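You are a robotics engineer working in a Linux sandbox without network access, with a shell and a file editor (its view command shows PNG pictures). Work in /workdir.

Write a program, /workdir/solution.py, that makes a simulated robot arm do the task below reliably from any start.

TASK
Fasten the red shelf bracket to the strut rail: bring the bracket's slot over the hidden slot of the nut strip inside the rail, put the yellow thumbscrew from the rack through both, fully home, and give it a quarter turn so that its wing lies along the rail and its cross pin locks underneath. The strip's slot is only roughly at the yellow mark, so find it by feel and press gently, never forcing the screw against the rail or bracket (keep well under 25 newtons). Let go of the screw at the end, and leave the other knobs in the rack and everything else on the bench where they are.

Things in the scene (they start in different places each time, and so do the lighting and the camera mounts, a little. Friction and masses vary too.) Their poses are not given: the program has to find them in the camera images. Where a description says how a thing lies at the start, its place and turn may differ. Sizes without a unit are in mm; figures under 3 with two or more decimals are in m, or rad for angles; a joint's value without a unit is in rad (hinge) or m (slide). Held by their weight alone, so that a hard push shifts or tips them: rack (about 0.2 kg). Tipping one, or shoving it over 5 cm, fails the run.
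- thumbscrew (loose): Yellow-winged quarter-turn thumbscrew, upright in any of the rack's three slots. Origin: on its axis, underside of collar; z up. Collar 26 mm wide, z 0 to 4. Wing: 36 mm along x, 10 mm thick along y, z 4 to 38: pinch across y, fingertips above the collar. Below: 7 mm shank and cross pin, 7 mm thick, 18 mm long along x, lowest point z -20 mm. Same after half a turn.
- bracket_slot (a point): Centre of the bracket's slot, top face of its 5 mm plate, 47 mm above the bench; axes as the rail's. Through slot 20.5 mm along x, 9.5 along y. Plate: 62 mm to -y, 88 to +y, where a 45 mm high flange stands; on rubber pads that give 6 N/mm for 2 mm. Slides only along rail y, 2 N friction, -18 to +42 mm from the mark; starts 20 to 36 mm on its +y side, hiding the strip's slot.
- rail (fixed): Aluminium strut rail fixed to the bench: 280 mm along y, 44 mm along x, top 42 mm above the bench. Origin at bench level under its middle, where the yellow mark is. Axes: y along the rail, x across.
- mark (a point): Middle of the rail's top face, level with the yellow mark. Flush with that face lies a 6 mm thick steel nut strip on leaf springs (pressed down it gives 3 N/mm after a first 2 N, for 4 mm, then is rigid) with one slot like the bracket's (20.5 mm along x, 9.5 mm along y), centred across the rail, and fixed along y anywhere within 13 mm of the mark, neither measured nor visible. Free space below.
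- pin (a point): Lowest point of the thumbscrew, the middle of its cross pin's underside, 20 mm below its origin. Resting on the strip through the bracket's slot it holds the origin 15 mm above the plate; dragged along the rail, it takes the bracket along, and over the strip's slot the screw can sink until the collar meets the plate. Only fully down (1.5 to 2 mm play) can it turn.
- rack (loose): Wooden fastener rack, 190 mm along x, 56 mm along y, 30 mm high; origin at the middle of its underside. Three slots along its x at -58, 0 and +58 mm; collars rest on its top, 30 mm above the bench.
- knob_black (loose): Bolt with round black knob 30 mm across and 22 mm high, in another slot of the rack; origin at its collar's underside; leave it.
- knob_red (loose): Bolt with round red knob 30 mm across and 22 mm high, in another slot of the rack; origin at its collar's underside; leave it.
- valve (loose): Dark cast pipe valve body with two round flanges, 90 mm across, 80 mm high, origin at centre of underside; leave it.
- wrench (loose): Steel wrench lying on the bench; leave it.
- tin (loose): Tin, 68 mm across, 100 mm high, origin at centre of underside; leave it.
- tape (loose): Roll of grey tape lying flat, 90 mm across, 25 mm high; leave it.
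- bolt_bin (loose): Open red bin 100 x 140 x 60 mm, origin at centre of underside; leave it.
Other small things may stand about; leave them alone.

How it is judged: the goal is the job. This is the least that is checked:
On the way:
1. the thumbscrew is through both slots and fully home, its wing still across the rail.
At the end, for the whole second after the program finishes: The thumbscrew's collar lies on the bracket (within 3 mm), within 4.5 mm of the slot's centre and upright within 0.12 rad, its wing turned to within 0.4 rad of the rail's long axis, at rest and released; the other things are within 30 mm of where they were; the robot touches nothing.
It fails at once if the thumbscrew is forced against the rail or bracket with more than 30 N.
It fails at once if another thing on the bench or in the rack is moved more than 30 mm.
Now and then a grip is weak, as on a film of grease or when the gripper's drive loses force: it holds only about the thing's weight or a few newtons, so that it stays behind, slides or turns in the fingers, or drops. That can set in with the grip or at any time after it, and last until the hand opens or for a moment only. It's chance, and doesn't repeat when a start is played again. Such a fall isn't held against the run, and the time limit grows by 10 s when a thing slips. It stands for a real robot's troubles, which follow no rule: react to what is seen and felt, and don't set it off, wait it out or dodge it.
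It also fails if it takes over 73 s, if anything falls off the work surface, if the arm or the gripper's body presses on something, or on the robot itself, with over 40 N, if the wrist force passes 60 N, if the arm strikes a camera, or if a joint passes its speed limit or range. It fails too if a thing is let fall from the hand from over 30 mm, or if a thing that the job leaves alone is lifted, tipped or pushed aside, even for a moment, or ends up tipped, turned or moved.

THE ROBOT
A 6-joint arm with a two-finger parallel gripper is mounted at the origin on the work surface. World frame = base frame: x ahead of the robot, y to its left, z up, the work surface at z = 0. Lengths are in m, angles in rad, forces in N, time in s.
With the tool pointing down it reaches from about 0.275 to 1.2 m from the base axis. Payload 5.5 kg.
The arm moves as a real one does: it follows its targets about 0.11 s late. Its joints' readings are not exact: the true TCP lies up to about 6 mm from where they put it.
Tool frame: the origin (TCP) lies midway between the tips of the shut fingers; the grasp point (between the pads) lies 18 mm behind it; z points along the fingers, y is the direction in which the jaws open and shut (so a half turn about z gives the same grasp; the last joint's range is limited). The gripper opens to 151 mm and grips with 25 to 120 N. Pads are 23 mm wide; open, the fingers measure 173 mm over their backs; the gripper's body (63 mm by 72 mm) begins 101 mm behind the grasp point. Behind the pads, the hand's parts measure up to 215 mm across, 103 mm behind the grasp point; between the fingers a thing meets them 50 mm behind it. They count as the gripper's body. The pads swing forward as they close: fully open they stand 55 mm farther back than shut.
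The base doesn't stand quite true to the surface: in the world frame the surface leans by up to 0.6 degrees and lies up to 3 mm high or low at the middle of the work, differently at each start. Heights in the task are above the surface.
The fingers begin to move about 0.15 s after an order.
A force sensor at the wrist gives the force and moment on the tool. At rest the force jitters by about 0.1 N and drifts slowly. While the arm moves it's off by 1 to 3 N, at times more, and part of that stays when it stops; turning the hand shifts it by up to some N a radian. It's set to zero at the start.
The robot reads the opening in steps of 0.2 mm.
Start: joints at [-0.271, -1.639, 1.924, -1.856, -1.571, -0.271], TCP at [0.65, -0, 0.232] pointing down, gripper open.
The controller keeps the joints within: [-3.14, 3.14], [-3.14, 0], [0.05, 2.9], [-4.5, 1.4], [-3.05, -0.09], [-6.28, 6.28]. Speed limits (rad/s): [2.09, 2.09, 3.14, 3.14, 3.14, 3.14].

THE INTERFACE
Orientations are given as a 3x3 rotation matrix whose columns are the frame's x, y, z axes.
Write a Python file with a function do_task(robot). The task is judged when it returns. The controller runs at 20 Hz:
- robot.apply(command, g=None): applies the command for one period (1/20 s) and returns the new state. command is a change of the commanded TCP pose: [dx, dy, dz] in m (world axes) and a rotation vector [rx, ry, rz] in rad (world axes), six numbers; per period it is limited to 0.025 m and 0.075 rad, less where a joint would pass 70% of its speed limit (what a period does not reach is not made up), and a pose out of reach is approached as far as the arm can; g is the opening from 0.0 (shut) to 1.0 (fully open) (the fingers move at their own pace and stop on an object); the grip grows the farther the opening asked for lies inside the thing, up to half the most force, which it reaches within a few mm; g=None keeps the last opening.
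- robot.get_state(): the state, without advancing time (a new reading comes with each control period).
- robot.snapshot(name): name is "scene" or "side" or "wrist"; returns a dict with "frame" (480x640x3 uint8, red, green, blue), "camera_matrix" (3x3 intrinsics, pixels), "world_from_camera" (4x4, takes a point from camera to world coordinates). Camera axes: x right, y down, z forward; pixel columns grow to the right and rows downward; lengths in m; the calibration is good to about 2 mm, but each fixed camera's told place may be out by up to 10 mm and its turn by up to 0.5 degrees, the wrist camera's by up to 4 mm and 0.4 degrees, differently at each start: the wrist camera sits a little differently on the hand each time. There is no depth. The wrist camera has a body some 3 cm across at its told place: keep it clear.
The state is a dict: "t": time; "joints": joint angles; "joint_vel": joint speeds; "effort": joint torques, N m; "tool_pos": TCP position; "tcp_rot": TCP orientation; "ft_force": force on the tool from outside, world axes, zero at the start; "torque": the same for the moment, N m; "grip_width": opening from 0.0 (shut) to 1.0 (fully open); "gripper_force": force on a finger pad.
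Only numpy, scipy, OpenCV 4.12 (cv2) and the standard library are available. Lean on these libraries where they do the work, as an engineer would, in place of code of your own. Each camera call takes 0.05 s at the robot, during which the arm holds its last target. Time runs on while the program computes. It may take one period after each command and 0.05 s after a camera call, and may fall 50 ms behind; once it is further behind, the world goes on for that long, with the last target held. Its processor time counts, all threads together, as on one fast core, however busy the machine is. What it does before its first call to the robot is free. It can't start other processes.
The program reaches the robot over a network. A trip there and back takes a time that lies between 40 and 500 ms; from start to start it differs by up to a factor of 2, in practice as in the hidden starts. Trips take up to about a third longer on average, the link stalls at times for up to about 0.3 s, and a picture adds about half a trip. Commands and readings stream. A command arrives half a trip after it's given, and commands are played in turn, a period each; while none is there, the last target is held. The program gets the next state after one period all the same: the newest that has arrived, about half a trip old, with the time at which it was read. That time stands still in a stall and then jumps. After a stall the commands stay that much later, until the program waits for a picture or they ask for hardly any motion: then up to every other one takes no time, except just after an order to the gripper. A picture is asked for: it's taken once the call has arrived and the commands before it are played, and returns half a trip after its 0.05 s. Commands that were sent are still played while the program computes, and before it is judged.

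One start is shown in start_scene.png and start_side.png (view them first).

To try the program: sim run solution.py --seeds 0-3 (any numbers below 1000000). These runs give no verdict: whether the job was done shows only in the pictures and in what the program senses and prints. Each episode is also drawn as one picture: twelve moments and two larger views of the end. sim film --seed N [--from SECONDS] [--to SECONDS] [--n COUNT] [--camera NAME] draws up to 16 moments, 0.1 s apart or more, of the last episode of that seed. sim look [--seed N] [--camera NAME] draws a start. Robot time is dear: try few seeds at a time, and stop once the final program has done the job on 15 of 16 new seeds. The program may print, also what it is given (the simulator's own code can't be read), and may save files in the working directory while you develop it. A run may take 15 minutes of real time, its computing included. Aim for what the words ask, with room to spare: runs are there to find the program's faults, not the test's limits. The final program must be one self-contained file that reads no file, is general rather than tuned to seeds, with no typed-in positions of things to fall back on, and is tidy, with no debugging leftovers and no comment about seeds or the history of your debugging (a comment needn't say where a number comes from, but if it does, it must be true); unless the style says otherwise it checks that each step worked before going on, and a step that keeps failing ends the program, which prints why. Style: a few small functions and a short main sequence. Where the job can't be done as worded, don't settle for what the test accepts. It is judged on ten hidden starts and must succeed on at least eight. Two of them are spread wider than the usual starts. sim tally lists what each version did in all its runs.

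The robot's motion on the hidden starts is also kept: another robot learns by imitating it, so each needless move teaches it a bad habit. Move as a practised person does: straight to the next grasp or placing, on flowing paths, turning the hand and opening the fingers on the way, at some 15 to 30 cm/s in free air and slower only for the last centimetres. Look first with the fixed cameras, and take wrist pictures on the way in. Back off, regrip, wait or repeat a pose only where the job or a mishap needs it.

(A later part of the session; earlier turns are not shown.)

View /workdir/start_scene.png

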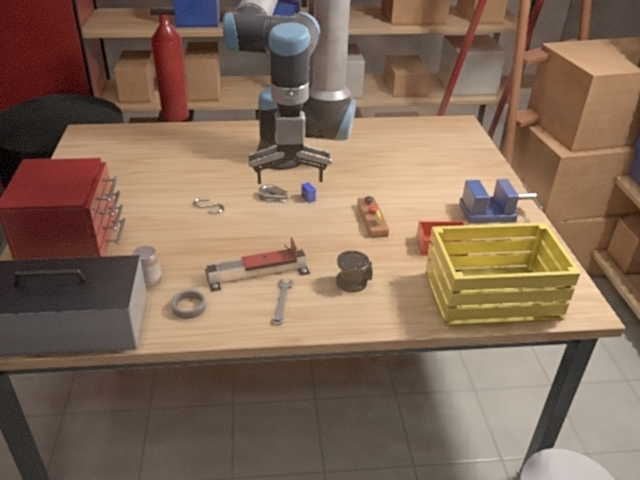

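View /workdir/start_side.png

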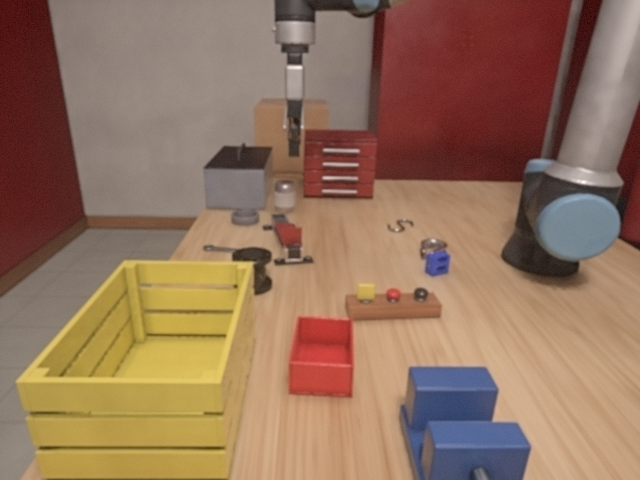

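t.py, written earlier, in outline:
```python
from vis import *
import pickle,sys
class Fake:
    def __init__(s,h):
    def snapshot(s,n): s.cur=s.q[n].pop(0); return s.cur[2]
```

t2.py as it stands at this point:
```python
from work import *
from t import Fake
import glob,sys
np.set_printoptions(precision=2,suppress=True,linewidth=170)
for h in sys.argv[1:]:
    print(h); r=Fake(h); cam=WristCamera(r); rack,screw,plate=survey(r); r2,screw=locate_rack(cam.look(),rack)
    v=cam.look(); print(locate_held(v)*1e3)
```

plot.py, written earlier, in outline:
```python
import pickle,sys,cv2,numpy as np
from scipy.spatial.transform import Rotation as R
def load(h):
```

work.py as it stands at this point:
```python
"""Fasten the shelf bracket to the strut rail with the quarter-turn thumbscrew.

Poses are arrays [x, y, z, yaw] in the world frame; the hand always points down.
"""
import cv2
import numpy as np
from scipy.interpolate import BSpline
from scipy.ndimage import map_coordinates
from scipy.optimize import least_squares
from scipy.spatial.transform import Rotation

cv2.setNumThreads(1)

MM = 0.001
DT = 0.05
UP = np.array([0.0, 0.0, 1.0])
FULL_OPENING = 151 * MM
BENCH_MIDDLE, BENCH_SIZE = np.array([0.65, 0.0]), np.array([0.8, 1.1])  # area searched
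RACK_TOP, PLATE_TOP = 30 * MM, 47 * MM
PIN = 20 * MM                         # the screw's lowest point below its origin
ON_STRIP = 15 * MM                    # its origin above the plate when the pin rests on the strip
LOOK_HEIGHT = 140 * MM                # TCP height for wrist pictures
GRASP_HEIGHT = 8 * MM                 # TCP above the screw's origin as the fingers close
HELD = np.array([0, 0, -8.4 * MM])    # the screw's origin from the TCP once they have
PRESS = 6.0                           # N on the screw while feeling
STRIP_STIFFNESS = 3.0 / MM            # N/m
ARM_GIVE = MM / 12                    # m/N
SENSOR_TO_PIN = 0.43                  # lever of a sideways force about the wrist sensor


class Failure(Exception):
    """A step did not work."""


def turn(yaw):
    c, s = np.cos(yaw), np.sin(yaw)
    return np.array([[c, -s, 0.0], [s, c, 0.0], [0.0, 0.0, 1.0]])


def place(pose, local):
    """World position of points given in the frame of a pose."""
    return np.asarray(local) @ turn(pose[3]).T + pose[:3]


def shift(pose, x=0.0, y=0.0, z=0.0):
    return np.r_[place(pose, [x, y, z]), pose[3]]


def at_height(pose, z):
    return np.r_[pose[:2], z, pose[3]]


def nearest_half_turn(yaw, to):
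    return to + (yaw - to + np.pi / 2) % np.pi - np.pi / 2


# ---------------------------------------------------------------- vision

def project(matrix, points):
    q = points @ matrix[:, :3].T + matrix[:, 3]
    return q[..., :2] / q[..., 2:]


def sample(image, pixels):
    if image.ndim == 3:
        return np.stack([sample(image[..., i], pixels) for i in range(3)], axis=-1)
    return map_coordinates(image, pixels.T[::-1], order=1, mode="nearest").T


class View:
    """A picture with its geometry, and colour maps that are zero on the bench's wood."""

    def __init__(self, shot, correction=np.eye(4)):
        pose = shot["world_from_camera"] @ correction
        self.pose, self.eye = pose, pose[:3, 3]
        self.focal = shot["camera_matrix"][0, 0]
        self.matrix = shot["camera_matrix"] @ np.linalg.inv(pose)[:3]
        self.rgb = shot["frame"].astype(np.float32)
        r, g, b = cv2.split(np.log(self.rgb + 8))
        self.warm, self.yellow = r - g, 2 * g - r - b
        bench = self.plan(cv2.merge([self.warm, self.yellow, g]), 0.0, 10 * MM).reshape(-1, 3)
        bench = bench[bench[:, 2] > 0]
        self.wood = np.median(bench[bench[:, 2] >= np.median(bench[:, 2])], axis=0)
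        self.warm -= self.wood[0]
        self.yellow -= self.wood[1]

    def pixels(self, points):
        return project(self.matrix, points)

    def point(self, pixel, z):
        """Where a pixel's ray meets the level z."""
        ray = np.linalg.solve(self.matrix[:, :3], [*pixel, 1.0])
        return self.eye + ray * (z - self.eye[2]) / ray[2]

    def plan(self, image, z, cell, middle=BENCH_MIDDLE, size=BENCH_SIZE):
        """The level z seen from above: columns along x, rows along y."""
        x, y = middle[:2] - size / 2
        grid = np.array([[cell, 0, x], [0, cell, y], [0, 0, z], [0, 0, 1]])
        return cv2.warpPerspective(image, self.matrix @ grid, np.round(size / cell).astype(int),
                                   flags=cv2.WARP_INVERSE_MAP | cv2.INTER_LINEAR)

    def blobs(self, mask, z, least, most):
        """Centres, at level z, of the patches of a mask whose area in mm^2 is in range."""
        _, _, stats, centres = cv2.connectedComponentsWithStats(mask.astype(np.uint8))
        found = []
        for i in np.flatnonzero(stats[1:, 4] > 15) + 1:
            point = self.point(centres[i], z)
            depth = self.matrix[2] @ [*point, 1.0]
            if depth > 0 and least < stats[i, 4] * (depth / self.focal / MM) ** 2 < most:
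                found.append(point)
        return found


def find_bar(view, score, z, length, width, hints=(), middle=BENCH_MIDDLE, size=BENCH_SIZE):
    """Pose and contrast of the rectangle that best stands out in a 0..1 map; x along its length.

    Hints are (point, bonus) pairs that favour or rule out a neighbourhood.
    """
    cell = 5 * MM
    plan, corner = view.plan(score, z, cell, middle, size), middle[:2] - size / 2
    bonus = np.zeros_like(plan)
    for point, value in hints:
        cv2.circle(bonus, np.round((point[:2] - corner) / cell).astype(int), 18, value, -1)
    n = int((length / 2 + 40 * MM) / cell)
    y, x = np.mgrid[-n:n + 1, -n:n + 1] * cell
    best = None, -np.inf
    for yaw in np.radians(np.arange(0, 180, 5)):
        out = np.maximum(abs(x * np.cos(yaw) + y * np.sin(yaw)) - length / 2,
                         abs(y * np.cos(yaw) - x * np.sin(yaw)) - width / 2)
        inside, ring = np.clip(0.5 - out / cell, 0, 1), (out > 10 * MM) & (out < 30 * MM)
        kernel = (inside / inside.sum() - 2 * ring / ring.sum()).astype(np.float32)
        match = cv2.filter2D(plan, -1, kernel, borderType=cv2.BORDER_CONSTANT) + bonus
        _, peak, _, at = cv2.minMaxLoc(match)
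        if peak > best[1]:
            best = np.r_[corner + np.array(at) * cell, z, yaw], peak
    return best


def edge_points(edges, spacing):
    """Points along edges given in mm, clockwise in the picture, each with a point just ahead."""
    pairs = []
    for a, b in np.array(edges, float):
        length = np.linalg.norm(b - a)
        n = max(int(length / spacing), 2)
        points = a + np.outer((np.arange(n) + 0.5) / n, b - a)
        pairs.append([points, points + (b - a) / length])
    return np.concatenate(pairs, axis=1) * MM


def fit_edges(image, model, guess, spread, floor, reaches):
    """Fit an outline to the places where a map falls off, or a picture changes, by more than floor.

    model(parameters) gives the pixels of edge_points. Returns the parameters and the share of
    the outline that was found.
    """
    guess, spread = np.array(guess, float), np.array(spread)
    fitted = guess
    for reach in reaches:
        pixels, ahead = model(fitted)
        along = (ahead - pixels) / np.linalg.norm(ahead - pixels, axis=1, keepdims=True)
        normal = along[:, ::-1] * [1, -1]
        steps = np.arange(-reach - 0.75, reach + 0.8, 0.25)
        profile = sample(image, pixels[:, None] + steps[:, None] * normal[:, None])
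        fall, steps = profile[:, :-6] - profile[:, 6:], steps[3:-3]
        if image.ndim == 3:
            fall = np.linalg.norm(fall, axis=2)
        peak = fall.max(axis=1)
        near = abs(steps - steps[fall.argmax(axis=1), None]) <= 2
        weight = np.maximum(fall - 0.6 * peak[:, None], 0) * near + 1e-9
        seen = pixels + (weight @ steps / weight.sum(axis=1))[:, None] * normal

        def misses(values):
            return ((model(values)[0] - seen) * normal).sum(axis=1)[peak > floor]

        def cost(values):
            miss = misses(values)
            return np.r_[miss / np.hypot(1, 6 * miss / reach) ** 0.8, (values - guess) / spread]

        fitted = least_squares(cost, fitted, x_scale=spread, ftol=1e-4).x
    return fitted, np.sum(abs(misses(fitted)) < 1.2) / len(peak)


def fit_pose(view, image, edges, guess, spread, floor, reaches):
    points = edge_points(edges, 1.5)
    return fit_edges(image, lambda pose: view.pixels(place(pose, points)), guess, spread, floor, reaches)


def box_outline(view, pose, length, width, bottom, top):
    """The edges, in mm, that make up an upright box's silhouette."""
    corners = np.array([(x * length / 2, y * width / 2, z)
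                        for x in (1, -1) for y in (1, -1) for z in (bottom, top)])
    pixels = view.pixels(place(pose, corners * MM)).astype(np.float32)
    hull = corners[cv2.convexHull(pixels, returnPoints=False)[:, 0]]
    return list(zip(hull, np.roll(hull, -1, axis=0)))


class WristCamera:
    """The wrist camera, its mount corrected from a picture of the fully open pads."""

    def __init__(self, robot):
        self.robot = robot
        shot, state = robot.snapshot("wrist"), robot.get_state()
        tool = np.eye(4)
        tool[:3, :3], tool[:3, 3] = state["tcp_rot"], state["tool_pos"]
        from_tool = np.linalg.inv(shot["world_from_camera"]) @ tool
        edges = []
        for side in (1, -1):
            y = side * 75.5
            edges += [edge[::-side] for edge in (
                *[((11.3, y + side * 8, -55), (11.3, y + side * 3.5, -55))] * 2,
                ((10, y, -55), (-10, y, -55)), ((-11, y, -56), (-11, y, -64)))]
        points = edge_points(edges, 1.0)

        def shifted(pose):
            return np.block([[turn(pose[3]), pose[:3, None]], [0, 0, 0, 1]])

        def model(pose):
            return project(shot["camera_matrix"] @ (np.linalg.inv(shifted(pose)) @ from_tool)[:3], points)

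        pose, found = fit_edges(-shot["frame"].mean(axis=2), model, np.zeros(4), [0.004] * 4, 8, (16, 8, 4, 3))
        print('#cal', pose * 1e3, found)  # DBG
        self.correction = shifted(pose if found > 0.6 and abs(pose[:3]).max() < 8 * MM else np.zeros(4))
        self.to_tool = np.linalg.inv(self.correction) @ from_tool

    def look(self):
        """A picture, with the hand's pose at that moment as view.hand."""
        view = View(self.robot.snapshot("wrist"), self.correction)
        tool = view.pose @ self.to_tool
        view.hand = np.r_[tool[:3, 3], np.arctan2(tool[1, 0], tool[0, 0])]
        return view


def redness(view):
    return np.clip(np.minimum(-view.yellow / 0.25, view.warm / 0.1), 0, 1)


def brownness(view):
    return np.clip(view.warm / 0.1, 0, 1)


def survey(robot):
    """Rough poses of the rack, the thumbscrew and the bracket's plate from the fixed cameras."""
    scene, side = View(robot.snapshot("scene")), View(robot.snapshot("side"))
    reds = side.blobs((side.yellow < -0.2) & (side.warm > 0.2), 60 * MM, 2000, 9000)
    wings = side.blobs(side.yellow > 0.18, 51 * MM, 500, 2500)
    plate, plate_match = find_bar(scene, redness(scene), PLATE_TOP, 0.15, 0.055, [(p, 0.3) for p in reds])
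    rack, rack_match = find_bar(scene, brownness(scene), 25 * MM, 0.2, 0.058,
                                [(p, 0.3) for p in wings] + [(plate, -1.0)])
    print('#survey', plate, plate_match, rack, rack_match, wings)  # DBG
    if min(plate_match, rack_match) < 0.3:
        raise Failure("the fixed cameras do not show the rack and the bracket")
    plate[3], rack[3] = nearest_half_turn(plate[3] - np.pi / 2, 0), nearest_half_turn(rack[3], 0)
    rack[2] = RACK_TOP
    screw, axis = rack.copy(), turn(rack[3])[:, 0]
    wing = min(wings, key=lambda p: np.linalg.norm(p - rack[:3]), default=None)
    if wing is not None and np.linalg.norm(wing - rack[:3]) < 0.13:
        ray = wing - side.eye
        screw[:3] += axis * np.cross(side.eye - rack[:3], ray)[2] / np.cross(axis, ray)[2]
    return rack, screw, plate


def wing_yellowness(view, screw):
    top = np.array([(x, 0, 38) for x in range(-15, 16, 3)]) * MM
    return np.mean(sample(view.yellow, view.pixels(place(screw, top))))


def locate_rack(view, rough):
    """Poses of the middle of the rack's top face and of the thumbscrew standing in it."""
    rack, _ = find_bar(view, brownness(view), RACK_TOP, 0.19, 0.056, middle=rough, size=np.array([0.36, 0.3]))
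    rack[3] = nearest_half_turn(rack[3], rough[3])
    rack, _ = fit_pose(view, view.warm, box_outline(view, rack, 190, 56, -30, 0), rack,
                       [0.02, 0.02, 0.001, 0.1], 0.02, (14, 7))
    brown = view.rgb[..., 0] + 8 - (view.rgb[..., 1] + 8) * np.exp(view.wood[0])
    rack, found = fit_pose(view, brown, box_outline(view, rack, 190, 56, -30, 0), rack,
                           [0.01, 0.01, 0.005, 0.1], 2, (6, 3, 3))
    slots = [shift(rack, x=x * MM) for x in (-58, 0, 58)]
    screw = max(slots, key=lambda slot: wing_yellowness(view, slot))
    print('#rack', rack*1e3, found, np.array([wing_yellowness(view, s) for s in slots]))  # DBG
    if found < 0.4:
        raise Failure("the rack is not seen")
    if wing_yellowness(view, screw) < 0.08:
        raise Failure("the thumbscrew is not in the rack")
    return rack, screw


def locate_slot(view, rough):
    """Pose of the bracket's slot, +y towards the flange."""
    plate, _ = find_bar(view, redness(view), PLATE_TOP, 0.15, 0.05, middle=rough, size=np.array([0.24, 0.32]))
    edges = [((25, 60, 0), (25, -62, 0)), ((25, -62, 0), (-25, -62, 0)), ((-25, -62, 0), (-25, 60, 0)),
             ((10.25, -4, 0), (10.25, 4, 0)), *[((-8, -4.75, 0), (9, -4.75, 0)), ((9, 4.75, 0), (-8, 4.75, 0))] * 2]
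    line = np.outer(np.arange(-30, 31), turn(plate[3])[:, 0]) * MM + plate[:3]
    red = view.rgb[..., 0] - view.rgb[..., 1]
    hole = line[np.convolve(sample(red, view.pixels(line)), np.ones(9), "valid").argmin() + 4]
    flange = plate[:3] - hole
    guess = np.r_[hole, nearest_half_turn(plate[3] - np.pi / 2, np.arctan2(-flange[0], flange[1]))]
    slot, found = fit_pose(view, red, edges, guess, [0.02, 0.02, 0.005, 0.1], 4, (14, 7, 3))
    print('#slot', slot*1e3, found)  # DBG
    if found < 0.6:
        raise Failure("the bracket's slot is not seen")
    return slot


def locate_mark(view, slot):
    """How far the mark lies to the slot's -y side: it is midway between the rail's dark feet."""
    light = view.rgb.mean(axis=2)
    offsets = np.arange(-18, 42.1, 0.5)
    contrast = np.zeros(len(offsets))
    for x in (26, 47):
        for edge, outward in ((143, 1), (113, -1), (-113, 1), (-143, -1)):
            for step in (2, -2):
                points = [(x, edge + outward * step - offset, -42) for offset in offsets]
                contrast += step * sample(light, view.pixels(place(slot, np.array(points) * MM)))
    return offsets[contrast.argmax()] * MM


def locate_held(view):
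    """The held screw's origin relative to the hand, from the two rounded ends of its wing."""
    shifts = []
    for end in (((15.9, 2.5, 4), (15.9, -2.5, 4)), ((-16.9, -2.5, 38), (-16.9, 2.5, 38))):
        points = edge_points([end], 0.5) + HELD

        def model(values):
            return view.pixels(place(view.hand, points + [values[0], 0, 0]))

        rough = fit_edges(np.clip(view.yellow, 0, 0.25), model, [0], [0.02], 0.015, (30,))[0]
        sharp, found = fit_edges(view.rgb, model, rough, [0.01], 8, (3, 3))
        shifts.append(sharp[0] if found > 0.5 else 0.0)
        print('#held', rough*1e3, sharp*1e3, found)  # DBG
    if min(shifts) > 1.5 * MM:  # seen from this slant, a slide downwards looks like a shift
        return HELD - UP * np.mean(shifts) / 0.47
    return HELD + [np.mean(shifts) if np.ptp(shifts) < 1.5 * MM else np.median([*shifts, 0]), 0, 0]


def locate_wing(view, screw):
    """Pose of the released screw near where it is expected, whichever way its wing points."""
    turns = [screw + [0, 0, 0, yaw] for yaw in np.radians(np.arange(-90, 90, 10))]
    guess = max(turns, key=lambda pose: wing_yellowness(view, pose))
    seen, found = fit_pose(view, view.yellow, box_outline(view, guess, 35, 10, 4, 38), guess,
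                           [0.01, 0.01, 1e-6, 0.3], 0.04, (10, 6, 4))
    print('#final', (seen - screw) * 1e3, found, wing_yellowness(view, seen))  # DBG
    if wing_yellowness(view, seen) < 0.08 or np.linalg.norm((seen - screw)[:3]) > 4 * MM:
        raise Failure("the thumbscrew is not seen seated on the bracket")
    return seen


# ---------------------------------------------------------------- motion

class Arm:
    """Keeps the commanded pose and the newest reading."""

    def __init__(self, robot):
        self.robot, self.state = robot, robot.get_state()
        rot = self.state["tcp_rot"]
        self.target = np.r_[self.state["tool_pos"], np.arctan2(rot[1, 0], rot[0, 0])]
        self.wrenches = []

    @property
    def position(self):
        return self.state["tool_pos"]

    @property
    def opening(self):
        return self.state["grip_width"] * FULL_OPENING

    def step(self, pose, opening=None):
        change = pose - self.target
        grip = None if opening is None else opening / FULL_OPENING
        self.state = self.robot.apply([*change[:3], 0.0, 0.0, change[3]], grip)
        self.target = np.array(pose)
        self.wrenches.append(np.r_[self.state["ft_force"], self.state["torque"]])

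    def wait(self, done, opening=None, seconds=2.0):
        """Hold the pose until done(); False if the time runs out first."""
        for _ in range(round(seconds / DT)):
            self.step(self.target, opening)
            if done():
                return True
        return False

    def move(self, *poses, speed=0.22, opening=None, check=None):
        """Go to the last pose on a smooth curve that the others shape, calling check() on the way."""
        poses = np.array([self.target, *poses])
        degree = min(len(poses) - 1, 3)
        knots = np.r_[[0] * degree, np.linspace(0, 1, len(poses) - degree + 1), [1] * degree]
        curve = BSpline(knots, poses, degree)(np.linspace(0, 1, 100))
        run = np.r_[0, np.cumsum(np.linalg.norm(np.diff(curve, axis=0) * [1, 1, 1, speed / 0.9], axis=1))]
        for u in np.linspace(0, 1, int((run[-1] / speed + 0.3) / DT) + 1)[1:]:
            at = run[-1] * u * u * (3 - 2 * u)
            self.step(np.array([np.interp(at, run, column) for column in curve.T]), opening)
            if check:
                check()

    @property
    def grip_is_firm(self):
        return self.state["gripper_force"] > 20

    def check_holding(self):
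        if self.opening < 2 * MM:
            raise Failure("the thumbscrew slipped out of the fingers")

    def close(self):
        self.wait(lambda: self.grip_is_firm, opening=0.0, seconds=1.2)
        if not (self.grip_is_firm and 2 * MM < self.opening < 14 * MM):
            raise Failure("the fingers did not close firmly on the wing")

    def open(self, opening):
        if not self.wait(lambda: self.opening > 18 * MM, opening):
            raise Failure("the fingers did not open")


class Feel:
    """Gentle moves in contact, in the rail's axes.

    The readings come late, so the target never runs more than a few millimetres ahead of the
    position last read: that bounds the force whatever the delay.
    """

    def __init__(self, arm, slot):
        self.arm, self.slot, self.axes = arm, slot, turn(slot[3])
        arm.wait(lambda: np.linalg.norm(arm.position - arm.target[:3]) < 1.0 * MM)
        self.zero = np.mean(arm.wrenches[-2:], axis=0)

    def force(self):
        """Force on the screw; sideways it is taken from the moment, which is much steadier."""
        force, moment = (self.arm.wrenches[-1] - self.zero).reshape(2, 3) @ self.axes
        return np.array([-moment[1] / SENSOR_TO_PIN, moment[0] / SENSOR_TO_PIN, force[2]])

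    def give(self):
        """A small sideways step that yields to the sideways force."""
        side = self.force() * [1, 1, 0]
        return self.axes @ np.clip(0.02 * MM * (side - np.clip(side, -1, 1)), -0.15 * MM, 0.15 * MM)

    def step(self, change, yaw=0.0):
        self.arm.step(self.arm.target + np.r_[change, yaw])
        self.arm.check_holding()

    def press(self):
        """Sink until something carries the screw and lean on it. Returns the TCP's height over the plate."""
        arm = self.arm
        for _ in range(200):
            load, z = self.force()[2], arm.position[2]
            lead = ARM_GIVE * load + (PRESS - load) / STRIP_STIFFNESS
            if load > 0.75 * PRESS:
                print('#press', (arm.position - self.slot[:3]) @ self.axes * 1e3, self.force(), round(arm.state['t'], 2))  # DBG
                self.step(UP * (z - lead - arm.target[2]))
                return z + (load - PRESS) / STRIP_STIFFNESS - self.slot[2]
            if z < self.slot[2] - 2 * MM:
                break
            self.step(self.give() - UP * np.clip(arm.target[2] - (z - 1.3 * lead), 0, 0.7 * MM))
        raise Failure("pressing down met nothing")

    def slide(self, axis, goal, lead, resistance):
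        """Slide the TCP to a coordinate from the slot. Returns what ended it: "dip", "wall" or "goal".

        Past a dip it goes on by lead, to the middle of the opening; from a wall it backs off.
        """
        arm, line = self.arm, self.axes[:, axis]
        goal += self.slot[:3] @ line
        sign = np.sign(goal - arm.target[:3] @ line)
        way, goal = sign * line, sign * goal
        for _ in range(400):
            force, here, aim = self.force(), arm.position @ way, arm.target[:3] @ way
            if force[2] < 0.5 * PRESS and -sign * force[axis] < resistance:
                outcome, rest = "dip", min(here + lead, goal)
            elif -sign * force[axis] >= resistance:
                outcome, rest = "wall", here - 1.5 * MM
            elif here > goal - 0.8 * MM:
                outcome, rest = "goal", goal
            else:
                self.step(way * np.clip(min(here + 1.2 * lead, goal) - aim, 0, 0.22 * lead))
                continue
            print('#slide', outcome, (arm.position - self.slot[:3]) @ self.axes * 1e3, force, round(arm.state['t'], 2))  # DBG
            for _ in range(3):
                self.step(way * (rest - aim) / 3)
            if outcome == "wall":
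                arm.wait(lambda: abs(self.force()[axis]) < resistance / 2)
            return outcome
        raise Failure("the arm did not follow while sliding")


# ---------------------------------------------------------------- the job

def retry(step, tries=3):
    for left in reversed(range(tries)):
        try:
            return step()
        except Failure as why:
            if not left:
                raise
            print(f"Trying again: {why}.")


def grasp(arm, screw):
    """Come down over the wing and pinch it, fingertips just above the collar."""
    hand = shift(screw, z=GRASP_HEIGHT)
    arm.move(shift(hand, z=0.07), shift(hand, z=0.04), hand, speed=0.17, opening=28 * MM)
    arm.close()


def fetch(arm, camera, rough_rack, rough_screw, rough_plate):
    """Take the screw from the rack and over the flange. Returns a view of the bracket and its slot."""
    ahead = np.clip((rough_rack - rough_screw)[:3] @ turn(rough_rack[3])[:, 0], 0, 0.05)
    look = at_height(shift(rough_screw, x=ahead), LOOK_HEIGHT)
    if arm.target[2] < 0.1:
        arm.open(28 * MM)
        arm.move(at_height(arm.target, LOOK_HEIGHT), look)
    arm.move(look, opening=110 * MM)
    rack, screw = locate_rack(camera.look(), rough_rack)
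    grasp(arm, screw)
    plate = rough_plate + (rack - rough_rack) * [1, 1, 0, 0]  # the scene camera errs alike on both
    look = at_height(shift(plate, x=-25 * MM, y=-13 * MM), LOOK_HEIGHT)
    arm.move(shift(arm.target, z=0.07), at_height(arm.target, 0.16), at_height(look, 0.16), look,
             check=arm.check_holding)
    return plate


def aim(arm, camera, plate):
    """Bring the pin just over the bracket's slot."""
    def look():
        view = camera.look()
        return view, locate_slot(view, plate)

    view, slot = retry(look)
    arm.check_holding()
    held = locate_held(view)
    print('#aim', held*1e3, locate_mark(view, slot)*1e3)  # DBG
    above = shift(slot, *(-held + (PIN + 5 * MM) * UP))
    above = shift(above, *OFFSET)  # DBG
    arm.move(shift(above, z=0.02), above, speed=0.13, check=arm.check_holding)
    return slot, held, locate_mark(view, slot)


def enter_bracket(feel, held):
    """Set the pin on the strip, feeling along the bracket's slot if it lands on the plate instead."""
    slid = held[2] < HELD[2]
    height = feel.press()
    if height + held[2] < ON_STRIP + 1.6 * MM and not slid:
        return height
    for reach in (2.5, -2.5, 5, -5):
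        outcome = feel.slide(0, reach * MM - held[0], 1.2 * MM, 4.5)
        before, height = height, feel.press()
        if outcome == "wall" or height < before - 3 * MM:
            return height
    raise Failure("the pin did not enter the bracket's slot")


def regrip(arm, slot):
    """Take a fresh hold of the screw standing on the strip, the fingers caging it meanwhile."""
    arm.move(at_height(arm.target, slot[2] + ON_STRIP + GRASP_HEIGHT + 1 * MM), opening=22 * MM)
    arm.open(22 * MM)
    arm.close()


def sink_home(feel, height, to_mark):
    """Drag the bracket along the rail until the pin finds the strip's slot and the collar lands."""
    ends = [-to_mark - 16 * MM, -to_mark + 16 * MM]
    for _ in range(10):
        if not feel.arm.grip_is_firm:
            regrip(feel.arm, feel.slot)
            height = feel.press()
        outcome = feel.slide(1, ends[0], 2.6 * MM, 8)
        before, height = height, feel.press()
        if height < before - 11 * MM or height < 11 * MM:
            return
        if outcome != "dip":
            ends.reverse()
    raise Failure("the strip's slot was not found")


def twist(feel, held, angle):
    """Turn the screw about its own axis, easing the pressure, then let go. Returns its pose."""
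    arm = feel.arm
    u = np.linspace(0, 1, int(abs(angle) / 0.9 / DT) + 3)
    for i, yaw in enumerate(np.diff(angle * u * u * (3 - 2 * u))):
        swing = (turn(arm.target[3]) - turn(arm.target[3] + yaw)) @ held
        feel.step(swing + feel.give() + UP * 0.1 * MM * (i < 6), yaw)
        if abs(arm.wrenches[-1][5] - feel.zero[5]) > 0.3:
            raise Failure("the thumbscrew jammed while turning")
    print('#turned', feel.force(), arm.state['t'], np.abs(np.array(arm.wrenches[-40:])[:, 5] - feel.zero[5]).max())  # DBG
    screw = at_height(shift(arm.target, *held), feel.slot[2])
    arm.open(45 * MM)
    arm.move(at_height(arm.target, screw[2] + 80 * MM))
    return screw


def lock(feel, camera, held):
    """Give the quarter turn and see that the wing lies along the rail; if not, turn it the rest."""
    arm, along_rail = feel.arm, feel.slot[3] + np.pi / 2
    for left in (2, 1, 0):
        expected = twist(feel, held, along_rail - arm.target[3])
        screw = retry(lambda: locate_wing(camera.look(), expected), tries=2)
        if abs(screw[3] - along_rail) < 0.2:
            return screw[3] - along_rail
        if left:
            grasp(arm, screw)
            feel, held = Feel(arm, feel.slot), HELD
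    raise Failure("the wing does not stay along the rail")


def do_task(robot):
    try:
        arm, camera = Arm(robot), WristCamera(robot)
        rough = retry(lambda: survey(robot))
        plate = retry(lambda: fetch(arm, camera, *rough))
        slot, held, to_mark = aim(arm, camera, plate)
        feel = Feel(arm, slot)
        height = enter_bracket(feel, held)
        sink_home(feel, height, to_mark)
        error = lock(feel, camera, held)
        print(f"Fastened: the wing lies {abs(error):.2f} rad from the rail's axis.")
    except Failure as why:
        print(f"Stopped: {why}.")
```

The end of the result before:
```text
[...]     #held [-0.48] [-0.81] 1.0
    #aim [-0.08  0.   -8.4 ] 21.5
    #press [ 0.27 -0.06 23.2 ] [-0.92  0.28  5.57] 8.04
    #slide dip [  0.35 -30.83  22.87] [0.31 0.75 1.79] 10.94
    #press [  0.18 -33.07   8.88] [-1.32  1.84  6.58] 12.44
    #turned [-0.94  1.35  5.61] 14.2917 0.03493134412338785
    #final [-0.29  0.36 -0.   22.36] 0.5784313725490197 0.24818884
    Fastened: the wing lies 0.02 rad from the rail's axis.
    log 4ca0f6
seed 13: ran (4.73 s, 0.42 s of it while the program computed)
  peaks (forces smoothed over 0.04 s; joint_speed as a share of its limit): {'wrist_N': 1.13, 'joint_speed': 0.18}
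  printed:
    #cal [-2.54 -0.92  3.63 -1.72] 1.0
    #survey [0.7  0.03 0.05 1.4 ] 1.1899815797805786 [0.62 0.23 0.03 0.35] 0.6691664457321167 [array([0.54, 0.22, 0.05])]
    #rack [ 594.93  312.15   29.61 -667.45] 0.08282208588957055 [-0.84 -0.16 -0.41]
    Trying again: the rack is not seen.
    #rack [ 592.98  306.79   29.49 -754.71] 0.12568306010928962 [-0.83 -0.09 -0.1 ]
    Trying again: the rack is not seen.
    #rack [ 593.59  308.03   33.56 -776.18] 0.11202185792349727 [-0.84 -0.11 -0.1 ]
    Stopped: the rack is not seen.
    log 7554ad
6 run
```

```bash
cd /workdir; cat > z2.py <<'E'
from work import *
from t import Fake
import sys
rows=[]
for h in sys.argv[1:]:
    r=Fake(h); cam=WristCamera(r); v=cam.look()
    rows.append(np.hstack([r.q['scene'][0][2]['frame'][...,::-1],v.rgb[...,::-1].astype(np.uint8),(brownness(v)*255).astype(np.uint8)[...,None].repeat(3,2)]))
cv2.imwrite('m0.png',np.vstack(rows))
E
python3 z2.py 68afe0 7554ad 7d111e
```

View /workdir/m0.png

```text
#cal [ 2.36 -2.07 -0.69  1.75] 1.0
#cal [-2.54 -0.92  3.63 -1.72] 1.0
#cal [ 1.17 -1.8   2.23 -2.36] 1.0
```

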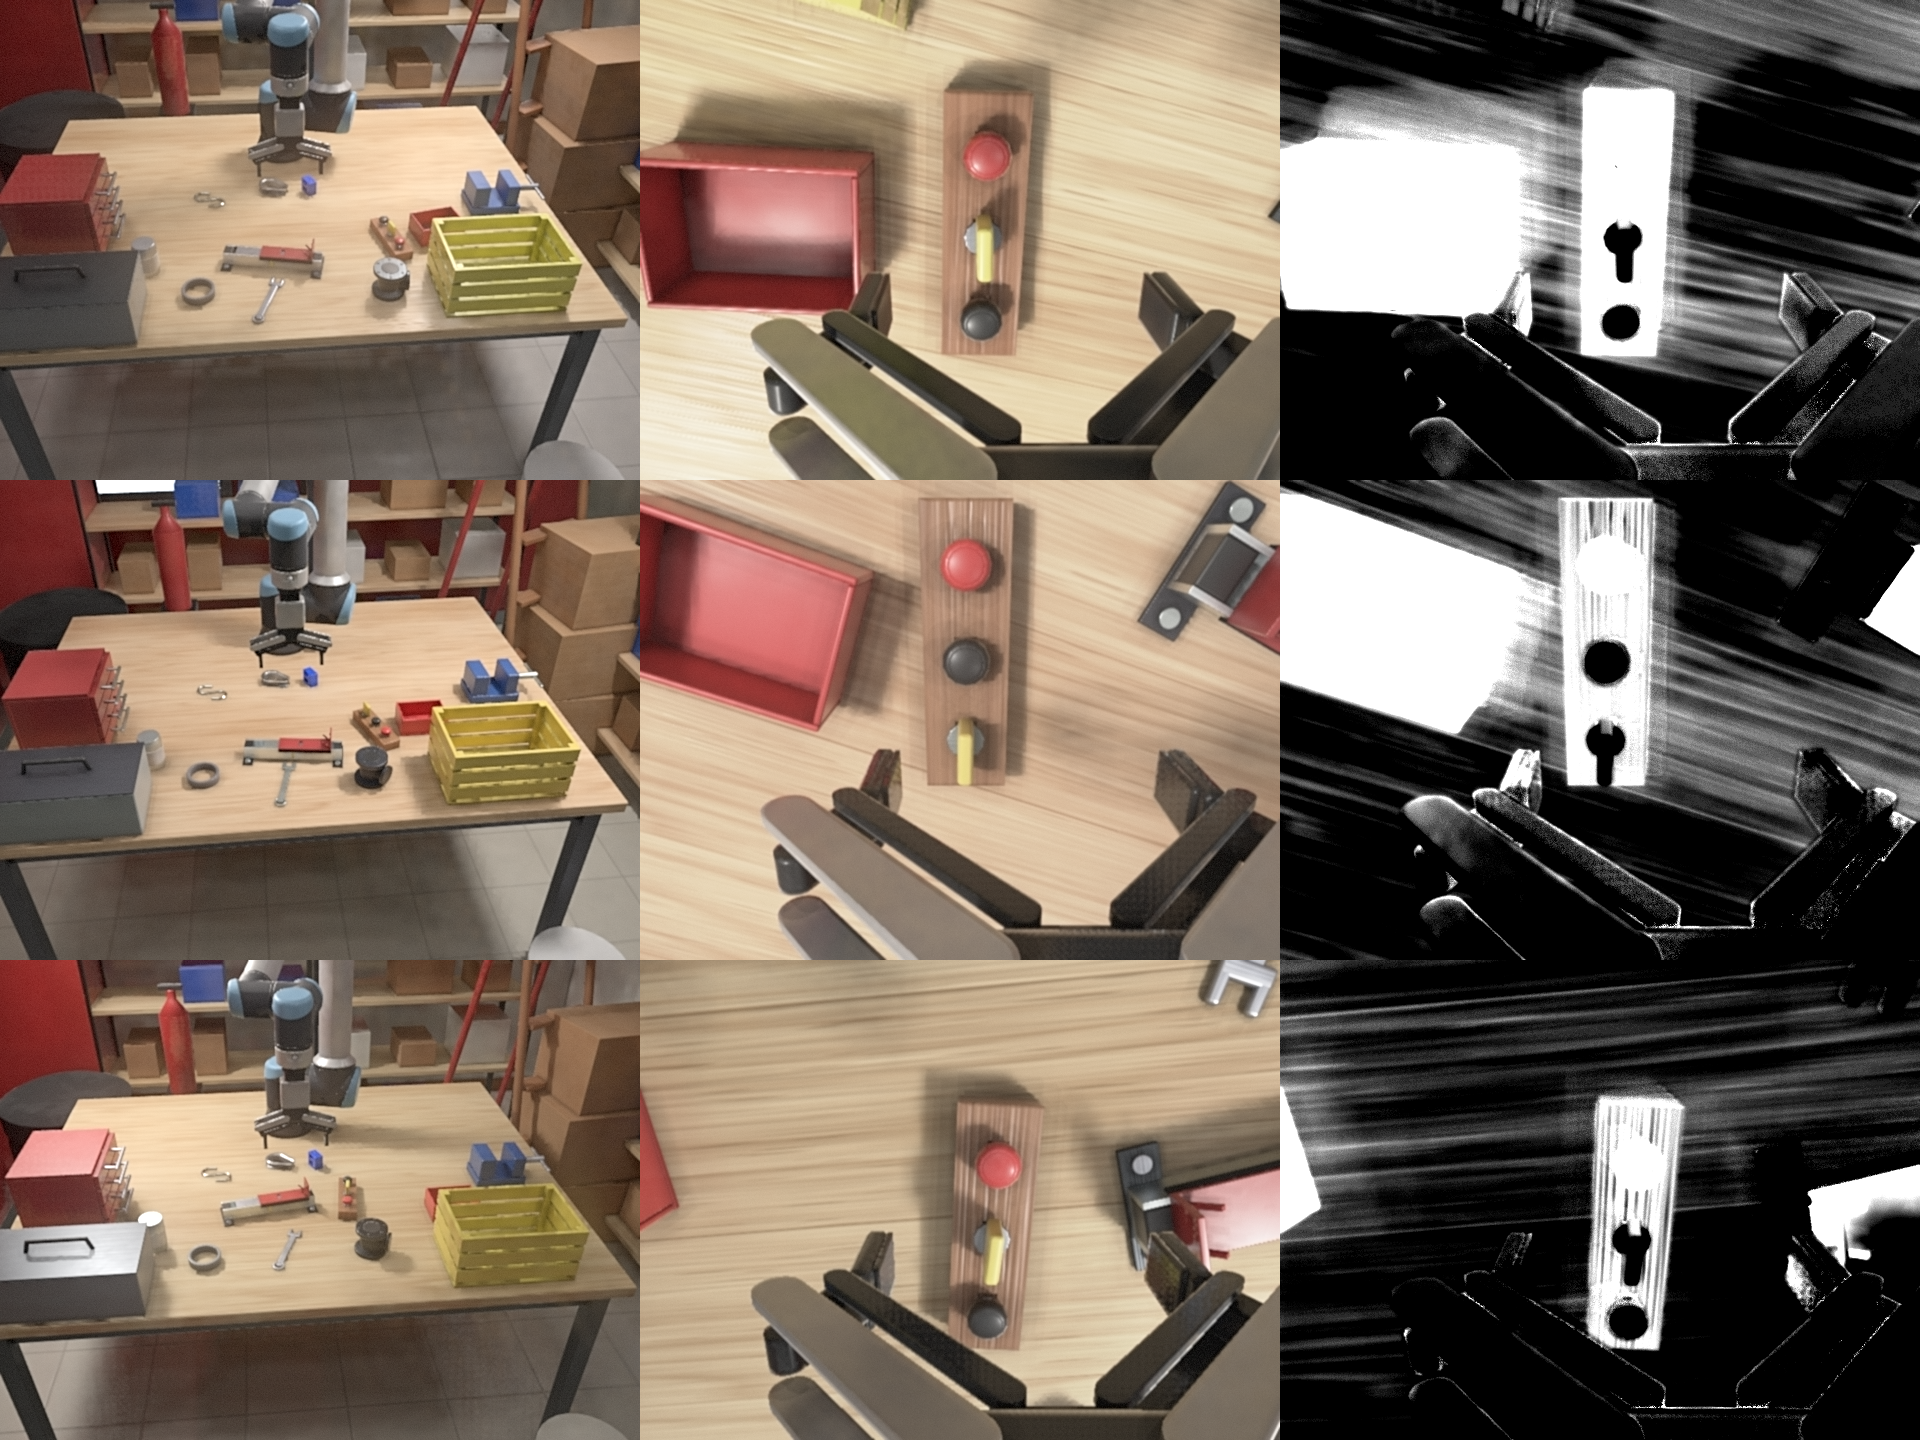

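```bash
cd /workdir; python3 - <<'E'
s=open('work.py').read()
s=s.replace("    return np.clip(view.warm / 0.1, 0, 1)\n","    return np.clip(np.minimum((view.warm - 0.02) / 0.1, (view.yellow + 0.4) / 0.1), 0, 1)\n")
s=s.replace("def find_bar(view, score, z, length, width, hints=(), middle=BENCH_MIDDLE, size=BENCH_SIZE):","def find_bar(view, score, z, length, width, hints=(), near=None):")
s=s.replace('''    Hints are (point, bonus) pairs that favour or rule out a neighbourhood.
    """
    cell = 5 * MM
''','''    Hints are (point, bonus) pairs that favour or rule out a neighbourhood; near is a rough pose
    that confines the search.
    """
    cell = 5 * MM
    middle, size, yaws = BENCH_MIDDLE, BENCH_SIZE, np.radians(np.arange(0, 180, 5))
    if near is not None:
        middle, size, yaws = near, np.array([0.44, 0.44]), near[3] + np.radians(np.arange(-24, 25, 3))
        hints = [(near, 1.0)]
''')
s=s.replace("for yaw in np.radians(np.arange(0, 180, 5)):","for yaw in yaws:")
s=s.replace("middle=rough, size=np.array([0.36, 0.3]))\n    rack[3] = nearest_half_turn(rack[3], rough[3])\n","near=rough)\n")
s=s.replace("middle=rough, size=np.array([0.24, 0.32]))","near=rough + [0, 0, 0, np.pi / 2])")
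a=s.index('def retry'); b=s.index('def grasp')
s=s[:a]+'''def retry(step, remedy=None, tries=3):
    for left in reversed(range(tries)):
        try:
            return step()
        except Failure as why:
            if not left:
                raise
            print(f"Trying again: {why}.")
            if remedy:
                remedy()


def observe(arm, camera, locate, rough):
    """A wrist picture and what locate finds in it, from another angle if the first will not do."""
    def look():
        view = camera.look()
        return view, locate(view, rough)

    return retry(look, lambda: arm.move(shift(arm.target, y=-20 * MM, z=20 * MM)))


'''+s[b:]
s=s.replace("rack, screw = locate_rack(camera.look(), rough_rack)","_, (rack, screw) = observe(arm, camera, locate_rack, rough_rack)")
s=s.replace('''    def look():
        view = camera.look()
        return view, locate_slot(view, plate)

    view, slot = retry(look)
''','''    view, slot = observe(arm, camera, locate_slot, plate)
''')
s=s.replace("screw = retry(lambda: locate_wing(camera.look(), expected), tries=2)","_, screw = observe(arm, camera, locate_wing, expected)")
open('work.py','w').write(s)
E
cat > t2.py <<'E'
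from work import *
from t import Fake
import glob,sys
np.set_printoptions(precision=2,suppress=True,linewidth=170)
for h in sys.argv[1:] or [f[6:12] for f in glob.glob('d/run_*')]:
    print(h); r=Fake(h); cam=WristCamera(r); rack,screw,plate=survey(r); r2,screw=locate_rack(cam.look(),rack)
    if h in('68afe0','7554ad'): continue
    plate=plate+(r2-rack)*[1,1,0,0]
    v=cam.look(); s=locate_slot(v,plate); print('  rough err',(shift(plate,y=-.013)-s)*1e3,locate_held(v)*1e3)
E
python3 t2.py | grep -v '#cal\|#held' | cut -c1-130
```

```text
f012e3
#survey [ 0.46 -0.09  0.05  1.66] 1.0776686668395996 [0.64 0.16 0.03 2.88] 0.9640179872512817 [array([0.56, 0.19, 0.05])]
#rack [ 614.    177.87   29.43 -299.6 ] 0.9233128834355828 [ 0.27 -0.6  -0.08]
#slot [433.77 -97.66  44.53  49.23] 1.0
  rough err [-3.63  7.58  2.47 38.03] [-0.39  0.   -8.4 ]
7554ad
#survey [0.7  0.03 0.05 1.4 ] 1.1899815797805786 [0.62 0.23 0.03 0.35] 0.8305826783180237 [array([0.54, 0.22, 0.05])]
#rack [598.34 252.61  32.66 344.9 ] 0.6042944785276073 [ 0.32 -0.06 -0.6 ]
81a6e7
#survey [ 0.67 -0.13  0.05  1.48] 1.1936414241790771 [0.42 0.28 0.03 0.09] 0.9038863182067871 [array([0.35, 0.29, 0.05])]
#rack [409.02 299.72  32.43 189.84] 0.6226993865030674 [ 0.29 -0.6  -0.06]
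#slot [ 662.98 -125.52   46.8  -122.71] 1.0
  rough err [-5.09  7.29  0.2  35.45] [ 0.19  0.   -8.4 ]
4f9246
#survey [ 0.65 -0.1   0.05  1.4 ] 1.1822545528411865 [0.41 0.26 0.03 0.09] 0.9223473072052002 [array([0.35, 0.24, 0.05])]
#rack [399.74 251.98  32.48 102.87] 0.855191256830601 [ 0.32 -0.51 -0.05]
#slot [ 655.17 -115.65   49.08 -157.62] 1.0
  rough err [-17.69  -5.18  -2.08 -16.91] [  0.     0.   -19.22]
79dd6c
#survey [ 0.48 -0.17  0.05  1.31] 1.141507625579834 [0.51 0.23 0.03 2.97] 0.8128713965415955 [array([0.45, 0.25, 0.05])]
#rack [ 494.74  247.54   26.13 -205.9 ] 0.8524590163934426 [ 0.3  -0.09 -0.59]
#slot [ 483.15 -166.38   44.41 -276.4 ] 1.0
  rough err [-16.78   6.37   2.59  14.6 ] [ 0.65  0.   -8.4 ]
4ca0f6
#survey [ 0.66 -0.12  0.05  1.4 ] 0.8786798119544983 [0.62 0.2  0.03 0.26] 0.8790578842163086 [array([0.65, 0.22, 0.05])]
#rack [592.21 210.    33.08 211.32] 0.8333333333333334 [-0.03 -0.54  0.32]
#slot [ 635.29 -129.06   50.48 -190.56] 1.0
  rough err [-10.34   6.25  -3.48  16.03] [-0.08  0.   -8.4 ]
68afe0
#survey [ 0.7  -0.01  0.05  1.31] 1.1643571853637695 [0.61 0.3  0.03 0.26] 0.8826272487640381 [array([0.6 , 0.31, 0.05])]
#rack [595.52 302.59  37.96 232.2 ] 0.8743169398907104 [-0.09  0.27 -0.59]
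284fb4
#survey [ 0.45 -0.07  0.05  1.48] 1.1468912363052368 [0.5  0.27 0.03 3.05] 0.7224706411361694 [array([0.41, 0.28, 0.05])]
#rack [478.48 279.77  35.7  -86.25] 0.843558282208589 [ 0.23 -0.05 -0.56]
#slot [440.49 -74.88  52.18 -73.36] 1.0
  rough err [-13.13   6.71  -5.18 -13.91] [-0.83  0.   -8.4 ]
0958ee
#survey [0.49 0.   0.05 1.75] 1.095901370048523 [0.62 0.24 0.03 0.35] 0.9888479113578796 [array([0.62, 0.28, 0.05])]
#rack [613.72 247.    30.72 312.85] 0.953551912568306 [-0.1   0.18 -0.56]
#slot [488.53 -21.75  49.58 168.31] 1.0
  rough err [-7.55 10.94 -2.58  6.22] [-0.59  0.   -8.4 ]
f0bf68
#survey [ 0.62 -0.14  0.05  1.83] 1.1731352806091309 [0.49 0.28 0.03 0.09] 0.8840696811676025 [array([0.41, 0.29, 0.05])]
#rack [465.82 295.22  32.83 100.95] 0.852760736196319 [ 0.24 -0.13 -0.61]
#slot [ 617.18 -151.05   51.04  270.61] 0.8155737704918032
  rough err [-17.99  13.71  -4.04  -8.81] [ 1.19  0.   -8.4 ]
357516
#survey [ 0.54 -0.15  0.05  1.31] 1.0033864974975586 [0.6  0.09 0.03 0.17] 0.9436997771263123 [array([0.61, 0.1 , 0.05])]
#rack [607.42  94.08  34.95 156.87] 0.9969325153374233 [-0.11  0.19 -0.56]
#slot [ 566.11 -149.32   51.25 -247.21] 1.0
  rough err [-17.05  -4.16  -4.25 -14.59] [ 0.07  0.   -8.4 ]
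7d111e
#survey [ 0.56 -0.04  0.05  1.75] 1.1415079832077026 [0.56 0.15 0.03 3.05] 0.9522555470466614 [array([0.51, 0.13, 0.05])]
#rack [ 514.84  161.63   29.31 -130.49] 0.6338797814207651 [-0.07  0.3  -0.59]
#slot [535.83 -50.87  47.33 175.77] 1.0
  rough err [-23.73   4.7   -0.33  -1.24] [ 0.7  0.  -8.4]
2fe466
#survey [ 0.59 -0.07  0.05  1.31] 1.162695050239563 [0.62 0.17 0.03 2.88] 0.8919782638549805 [array([0.68, 0.17, 0.05])]
#rack [ 624.02  177.59   33.84 -206.6 ] 0.76775956284153 [-0.41 -0.09  0.31]
#slot [ 614.2   -79.44   50.97 -285.23] 1.0
  rough err [-23.54   4.48  -3.97  23.43] [ 1.41  0.   -8.4 ]
733125
#survey [ 0.45 -0.07  0.05  1.31] 1.1195313930511475 [0.54 0.13 0.03 2.79] 0.9767914414405823 [array([0.48, 0.17, 0.05])]
#rack [ 518.32  127.72   30.93 -365.41] 0.860655737704918 [ 0.27 -0.58 -0.08]
#slot [ 430.4   -85.01   45.93 -240.59] 1.0
  rough err [ -5.45   5.18   1.07 -21.21] [ 0.23  0.   -8.4 ]
```

```bash
cd /workdir; sed -i 's/shift(plate, x=-25 \* MM, y=-13 \* MM)/shift(plate, x=-15 * MM, y=-13 * MM)/' work.py
cat > mk.sh <<'E'
(cat work.py; echo "OFFSET=($1)"; [ -n "$2" ] && cat $2; cat rec.py) > dev.py
E
sh mk.sh 0.0025,0.002,0; sim run dev.py --seeds 10 | grep -v 'drawn\|#cal\|#surv'; sh mk.sh -0.0025,-0.0025,0; sim run dev.py --seeds 13 | grep -v 'drawn\|#cal\|#surv'
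```

```text
seed 10: ran (22.33 s, 0.09 s of it while the program computed)
  peaks (forces smoothed over 0.04 s; joint_speed as a share of its limit): {'wrist_N': 8.56, 'joint_speed': 0.41}
  printed:
    #rack [595.41 302.75  33.66 231.59] 0.773224043715847 [-0.09  0.26 -0.61]
    Trying again: the thumbscrew slipped out of the fingers.
    #rack [595.29 302.33  37.15 236.27] 0.7185792349726776 [-0.08  0.31 -0.6 ]
    #slot [ 681.01  -24.96   50.48 -204.94] 1.0
    #held [1.36] [1.7] 1.0
    #held [1.5] [2.79] 0.9
    #aim [  0.     0.   -13.18] 27.5
    #press [ 2.54  2.   29.86] [-0.68  0.06  4.63] 10.56
    #slide goal [ 2.67  1.99 29.47] [-0.96  0.    6.11] 10.6
    #press [ 2.9   1.95 29.27] [-1.13 -0.13  8.01] 10.75
    #slide dip [ 0.48  1.87 29.6 ] [ 0.03 -1.51  2.67] 11.45
    #press [-0.56  1.62 24.56] [-0.83 -1.39  4.8 ] 12.3
    #slide dip [ -0.47 -36.92  24.02] [0.32 1.35 1.94] 16.38
    #press [ -0.74 -39.15  10.13] [-0.89  1.51  4.59] 18.05
    #turned [ 0.02 -0.18  4.43] 19.9 0.026961310563689056
    #final [-0.06  0.46 -0.   -0.41] 0.6176470588235294 0.33270362
    Fastened: the wing lies 0.00 rad from the rail's axis.
    log 68afe0
1 run
seed 13: ran (15.73 s, 0.25 s of it while the program computed)
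  peaks (forces smoothed over 0.04 s; joint_speed as a share of its limit): {'wrist_N': 8.45, 'joint_speed': 0.41}
  printed:
    #rack [598.33 252.61  32.58 345.11] 0.6042944785276073 [ 0.32 -0.06 -0.61]
    #slot [ 688.67   18.4    50.06 -138.37] 1.0
    #held [-1.7] [-0.84] 0.6
    #held [-1.13] [-0.09] 0.9
    #aim [-0.46  0.   -8.4 ] 21.0
    #press [-1.88 -2.5  26.31] [-1.13  0.15  5.71] 7.64
    #slide dip [-1.43 -2.49 25.99] [1.39 0.02 0.5 ] 7.94
    #press [-0.15 -2.27 21.66] [-0.89  1.73  4.63] 8.69
    #slide dip [-0.04 -8.18 21.02] [0.27 1.76 1.53] 9.44
    #press [ -0.13 -10.4    6.72] [-1.35  1.24  6.26] 11.23
    #turned [-0.74  1.58  5.53] 13.0833 0.09333480938048626
    #final [ 0.31  0.07 -0.   19.45] 0.6666666666666666 0.33186004
    Fastened: the wing lies 0.02 rad from the rail's axis.
    log 7554ad
1 run
```

```bash
cd /workdir; cat > t3.py <<'E'
from work import *
import work,builtins
from t import Fake
from plot import load
import glob,sys
np.set_printoptions(precision=2,suppress=True,linewidth=170)
work.print=lambda *a:None
E_=[]
for h in [f[6:12] for f in sorted(glob.glob('d/run_*'))]:
    if h=='4f9246': continue
    d,t,p,f,m,rr,w,gf,c=load(h)
    r=Fake(h); cam=WristCamera(r); rack,screw,plate=survey(r); v=cam.look()
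    if h=='68afe0': v=cam.look()
    r2,screw=locate_rack(v,rack); i0=r.cur[1]
    v2=cam.look(); i1=r.cur[1]; s=locate_slot(v2,plate+(r2-rack)*[1,1,0,0])
    gz=c[i0:i1,2].min(); j=i1+p[i1:,2].argmin(); 
    k=(np.arange(len(t))>i1)&(gf>20)&(p[:,2]<p[j,2]+.0015)&(f[:,2]>2)
    home=np.median(p[k,2]+(f[k,2]+.7)/6000)-s[2]
    true=gz+.0004-home
    top=[((95,-28,0),(95,28,0)),((95,28,0),(-95,28,0)),((-95,28,0),(-95,-28,0)),((-95,-28,0),(95,-28,0))]
    sp=[.01,.01,.005,.1]
    b,qb=fit_pose(v,v.rgb,top,r2,sp,10,(4,3,2))
    cc,qc=fit_pose(v,v.rgb,box_outline(v,r2,190,56,-30,0),r2,sp,10,(4,3,2))
    dd,qd=fit_pose(v,-v.rgb[...,1],box_outline(v,r2,190,56,-30,0),r2,sp,6,(4,3,2))
    e=(np.array([r2[2],b[2],cc[2],dd[2],s[2]-.017,.03])-true)*1e3; E_.append(e)
    print(h,e,np.array([qb,qc,qd]))
print(np.mean(E_,0),np.std(E_,0))
E
python3 t3.py
```

```text
0958ee [-0.69 -0.48 -1.81 -1.3   1.17 -1.41] [0.8 0.8 0.6]
284fb4 [-0.02  0.46  0.46  0.26 -0.53 -5.71] [0.68 0.68 0.28]
2fe466 [-1.78 -2.28 -1.42 -1.83 -1.66 -5.63] [0.83 0.86 0.58]
357516 [ 1.92  1.85  1.85  2.44  1.22 -3.03] [0.72 0.72 0.8 ]
4ca0f6 [ 1.73  2.71  2.83  2.62  2.13 -1.35] [0.81 0.83 0.69]
68afe0 [ 2.36  0.51  0.43  1.12 -1.31 -4.79] [0.78 0.77 0.44]
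733125 [ 0.42 -0.14 -1.54  1.24 -1.58 -0.51] [0.84 0.82 0.64]
7554ad [-0.68 -0.43 -0.43 -0.72 -0.2  -3.26] [0.93 0.93 0.55]
79dd6c [0.96 0.13 1.49 2.1  2.24 4.83] [0.92 0.79 0.66]
7d111e [-0.37 -0.16  0.96  2.21  0.64  0.32] [0.84 0.74 0.52]
81a6e7 [ 1.07  3.15  3.15  1.31 -1.55 -1.35] [0.75 0.75 0.52]
f012e3 [-0.74 -0.85 -0.85 -0.82 -2.64 -0.18] [0.91 0.91 0.59]
f0bf68 [-1.1  -2.72 -2.72 -1.01  0.11 -3.93] [0.95 0.95 0.53]
[ 0.24  0.13  0.18  0.59 -0.15 -2.  ] [1.23 1.63 1.76 1.51 1.5  2.77]
```

```bash
cd /workdir; python3 - <<'E'
s=open('work.py').read()
a=s.index("    if min(shifts) > 1.5 * MM"); b=s.index("def locate_wing")
s=s[:a]+'''    along = np.mean(shifts) if np.ptp(shifts) < 1.5 * MM else np.median([*shifts, 0])
    # From this slant, hanging lower looks like a shift too: part of a small one, all of a large one.
    if along > 2.5 * MM:
        return HELD - UP * np.mean(shifts) / 0.47
    return HELD + [0.7 * along, 0, 0]


'''+s[b:]
open('work.py','w').write(s)
E
cat > fault.py <<'E'

class _F:
    def __init__(s,r): s.r=r; s.g=1; s.on=False; s.used=False; s.n=0; s.yaw=0
    def get_state(s): return s.r.get_state()
    def snapshot(s,n): s.n+=n=='wrist'; s.k=0; return s.r.snapshot(n)
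    def apply(s,c,g=None):
        if g is not None: s.g=g
        s.k+=1
        if s.n==3 and s.k>20: s.yaw+=c[5]
        if not s.used and s.n==3 and (s.yaw>.6 if MODE=='turn' else s.k>K0): s.on=s.used=True; print('#FAULT',s.r.get_state()['t'])
        if s.on and s.g>.1: s.on=False
        st=s.r.apply(c,(W/151 if s.on else s.g))
        if s.on and MODE!='drive': st=dict(st,gripper_force=60.)
        return st
_t0=do_task
def do_task(robot): _t0(_F(robot))
E
go(){ (echo "$1"; cat fault.py) > f2.py; sh mk.sh 0,0,0 f2.py; sim run dev.py --seeds $2 | grep -v 'drawn\|#cal\|#surv\|#rack\|#slot\|#held'; }
go "MODE='drive';K0=5;W=9.3" 14; go "MODE='grease';K0=45;W=9.8" 15; go "MODE='turn';K0=5;W=44" 16
```

```text
seed 14: ran (30.78 s, 0.31 s of it while the program computed)
  peaks (forces smoothed over 0.04 s; joint_speed as a share of its limit): {'wrist_N': 8.82, 'joint_speed': 0.22}
  printed:
    #aim [ 1.29  0.   -8.4 ] 29.0
    #FAULT 7.0833
    #press [-0.94 -0.1  27.75] [0.52 0.75 4.9 ] 8.63
    #slide goal [ 0.61 -0.25 27.33] [-1.01  0.1   6.16] 9.18
    #press [ 1.32 -0.25 27.34] [-0.94  0.09  6.12] 9.33
    Stopped: the arm did not follow while sliding.
    log 166c66
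1 run
seed 15: ran (19.52 s, 0.32 s of it while the program computed)
  peaks (forces smoothed over 0.04 s; joint_speed as a share of its limit): {'wrist_N': 9.87, 'joint_speed': 0.2}
  printed:
    Trying again: the thumbscrew slipped out of the fingers.
    #FAULT 7.55
    #aim [  0.     0.   -14.94] 27.0
    #press [ 0.17  0.01 29.89] [-1.01 -0.03  6.13] 11.51
    #slide goal [ 1.76  0.01 29.76] [-1.15 -0.04  5.7 ] 12.01
    #press [ 2.49  0.01 29.75] [-1.51 -0.03  5.92] 12.16
    #slide goal [-1.81 -0.01 29.76] [ 1.44 -0.05  4.61] 13.56
    #press [-1.87 -0.01 29.77] [ 1.56 -0.02  4.66] 13.7
    #slide goal [ 4.44  0.03 29.21] [-1.72  0.03  5.39] 15.21
    #press [ 5.05  0.02 29.2 ] [-1.64  0.06  5.54] 15.35
    #slide goal [-4.22 -0.02 29.05] [ 1.43 -0.06  3.99] 17.8
    #press [-4.41 -0.02 28.96] [ 1.28 -0.05  4.79] 18.1
    Stopped: the pin did not enter the bracket's slot.
    log 6232dd
1 run
seed 16: ran (22.21 s, 0.21 s of it while the program computed)
  peaks (forces smoothed over 0.04 s; joint_speed as a share of its limit): {'wrist_N': 9.18, 'joint_speed': 0.41}
  printed:
    #aim [ 0.   0.  -8.4] 29.0
    #press [ 0.14 -0.08 22.03] [-0.96  0.52  5.68] 7.83
    #slide dip [  0.2  -40.26  21.66] [0.25 1.12 2.76] 12.28
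    #press [ -0.01 -42.47   8.18] [-1.11  1.82  5.27] 14.18
    #FAULT 14.9833
    #turned [0.31 0.36 1.88] 16.0333 0.15257483783494674
    #final [   0.06   -0.16   -0.   -879.17] 0.5196078431372549 0.22628345
    #turned [ 0.8  -0.21 -4.38] 19.7583 0.09424396701595024
    #final [ 0.42 -0.17 -0.   40.85] 0.5784313725490197 0.21003045
    Fastened: the wing lies 0.04 rad from the rail's axis.
    log 22167e
1 run
```

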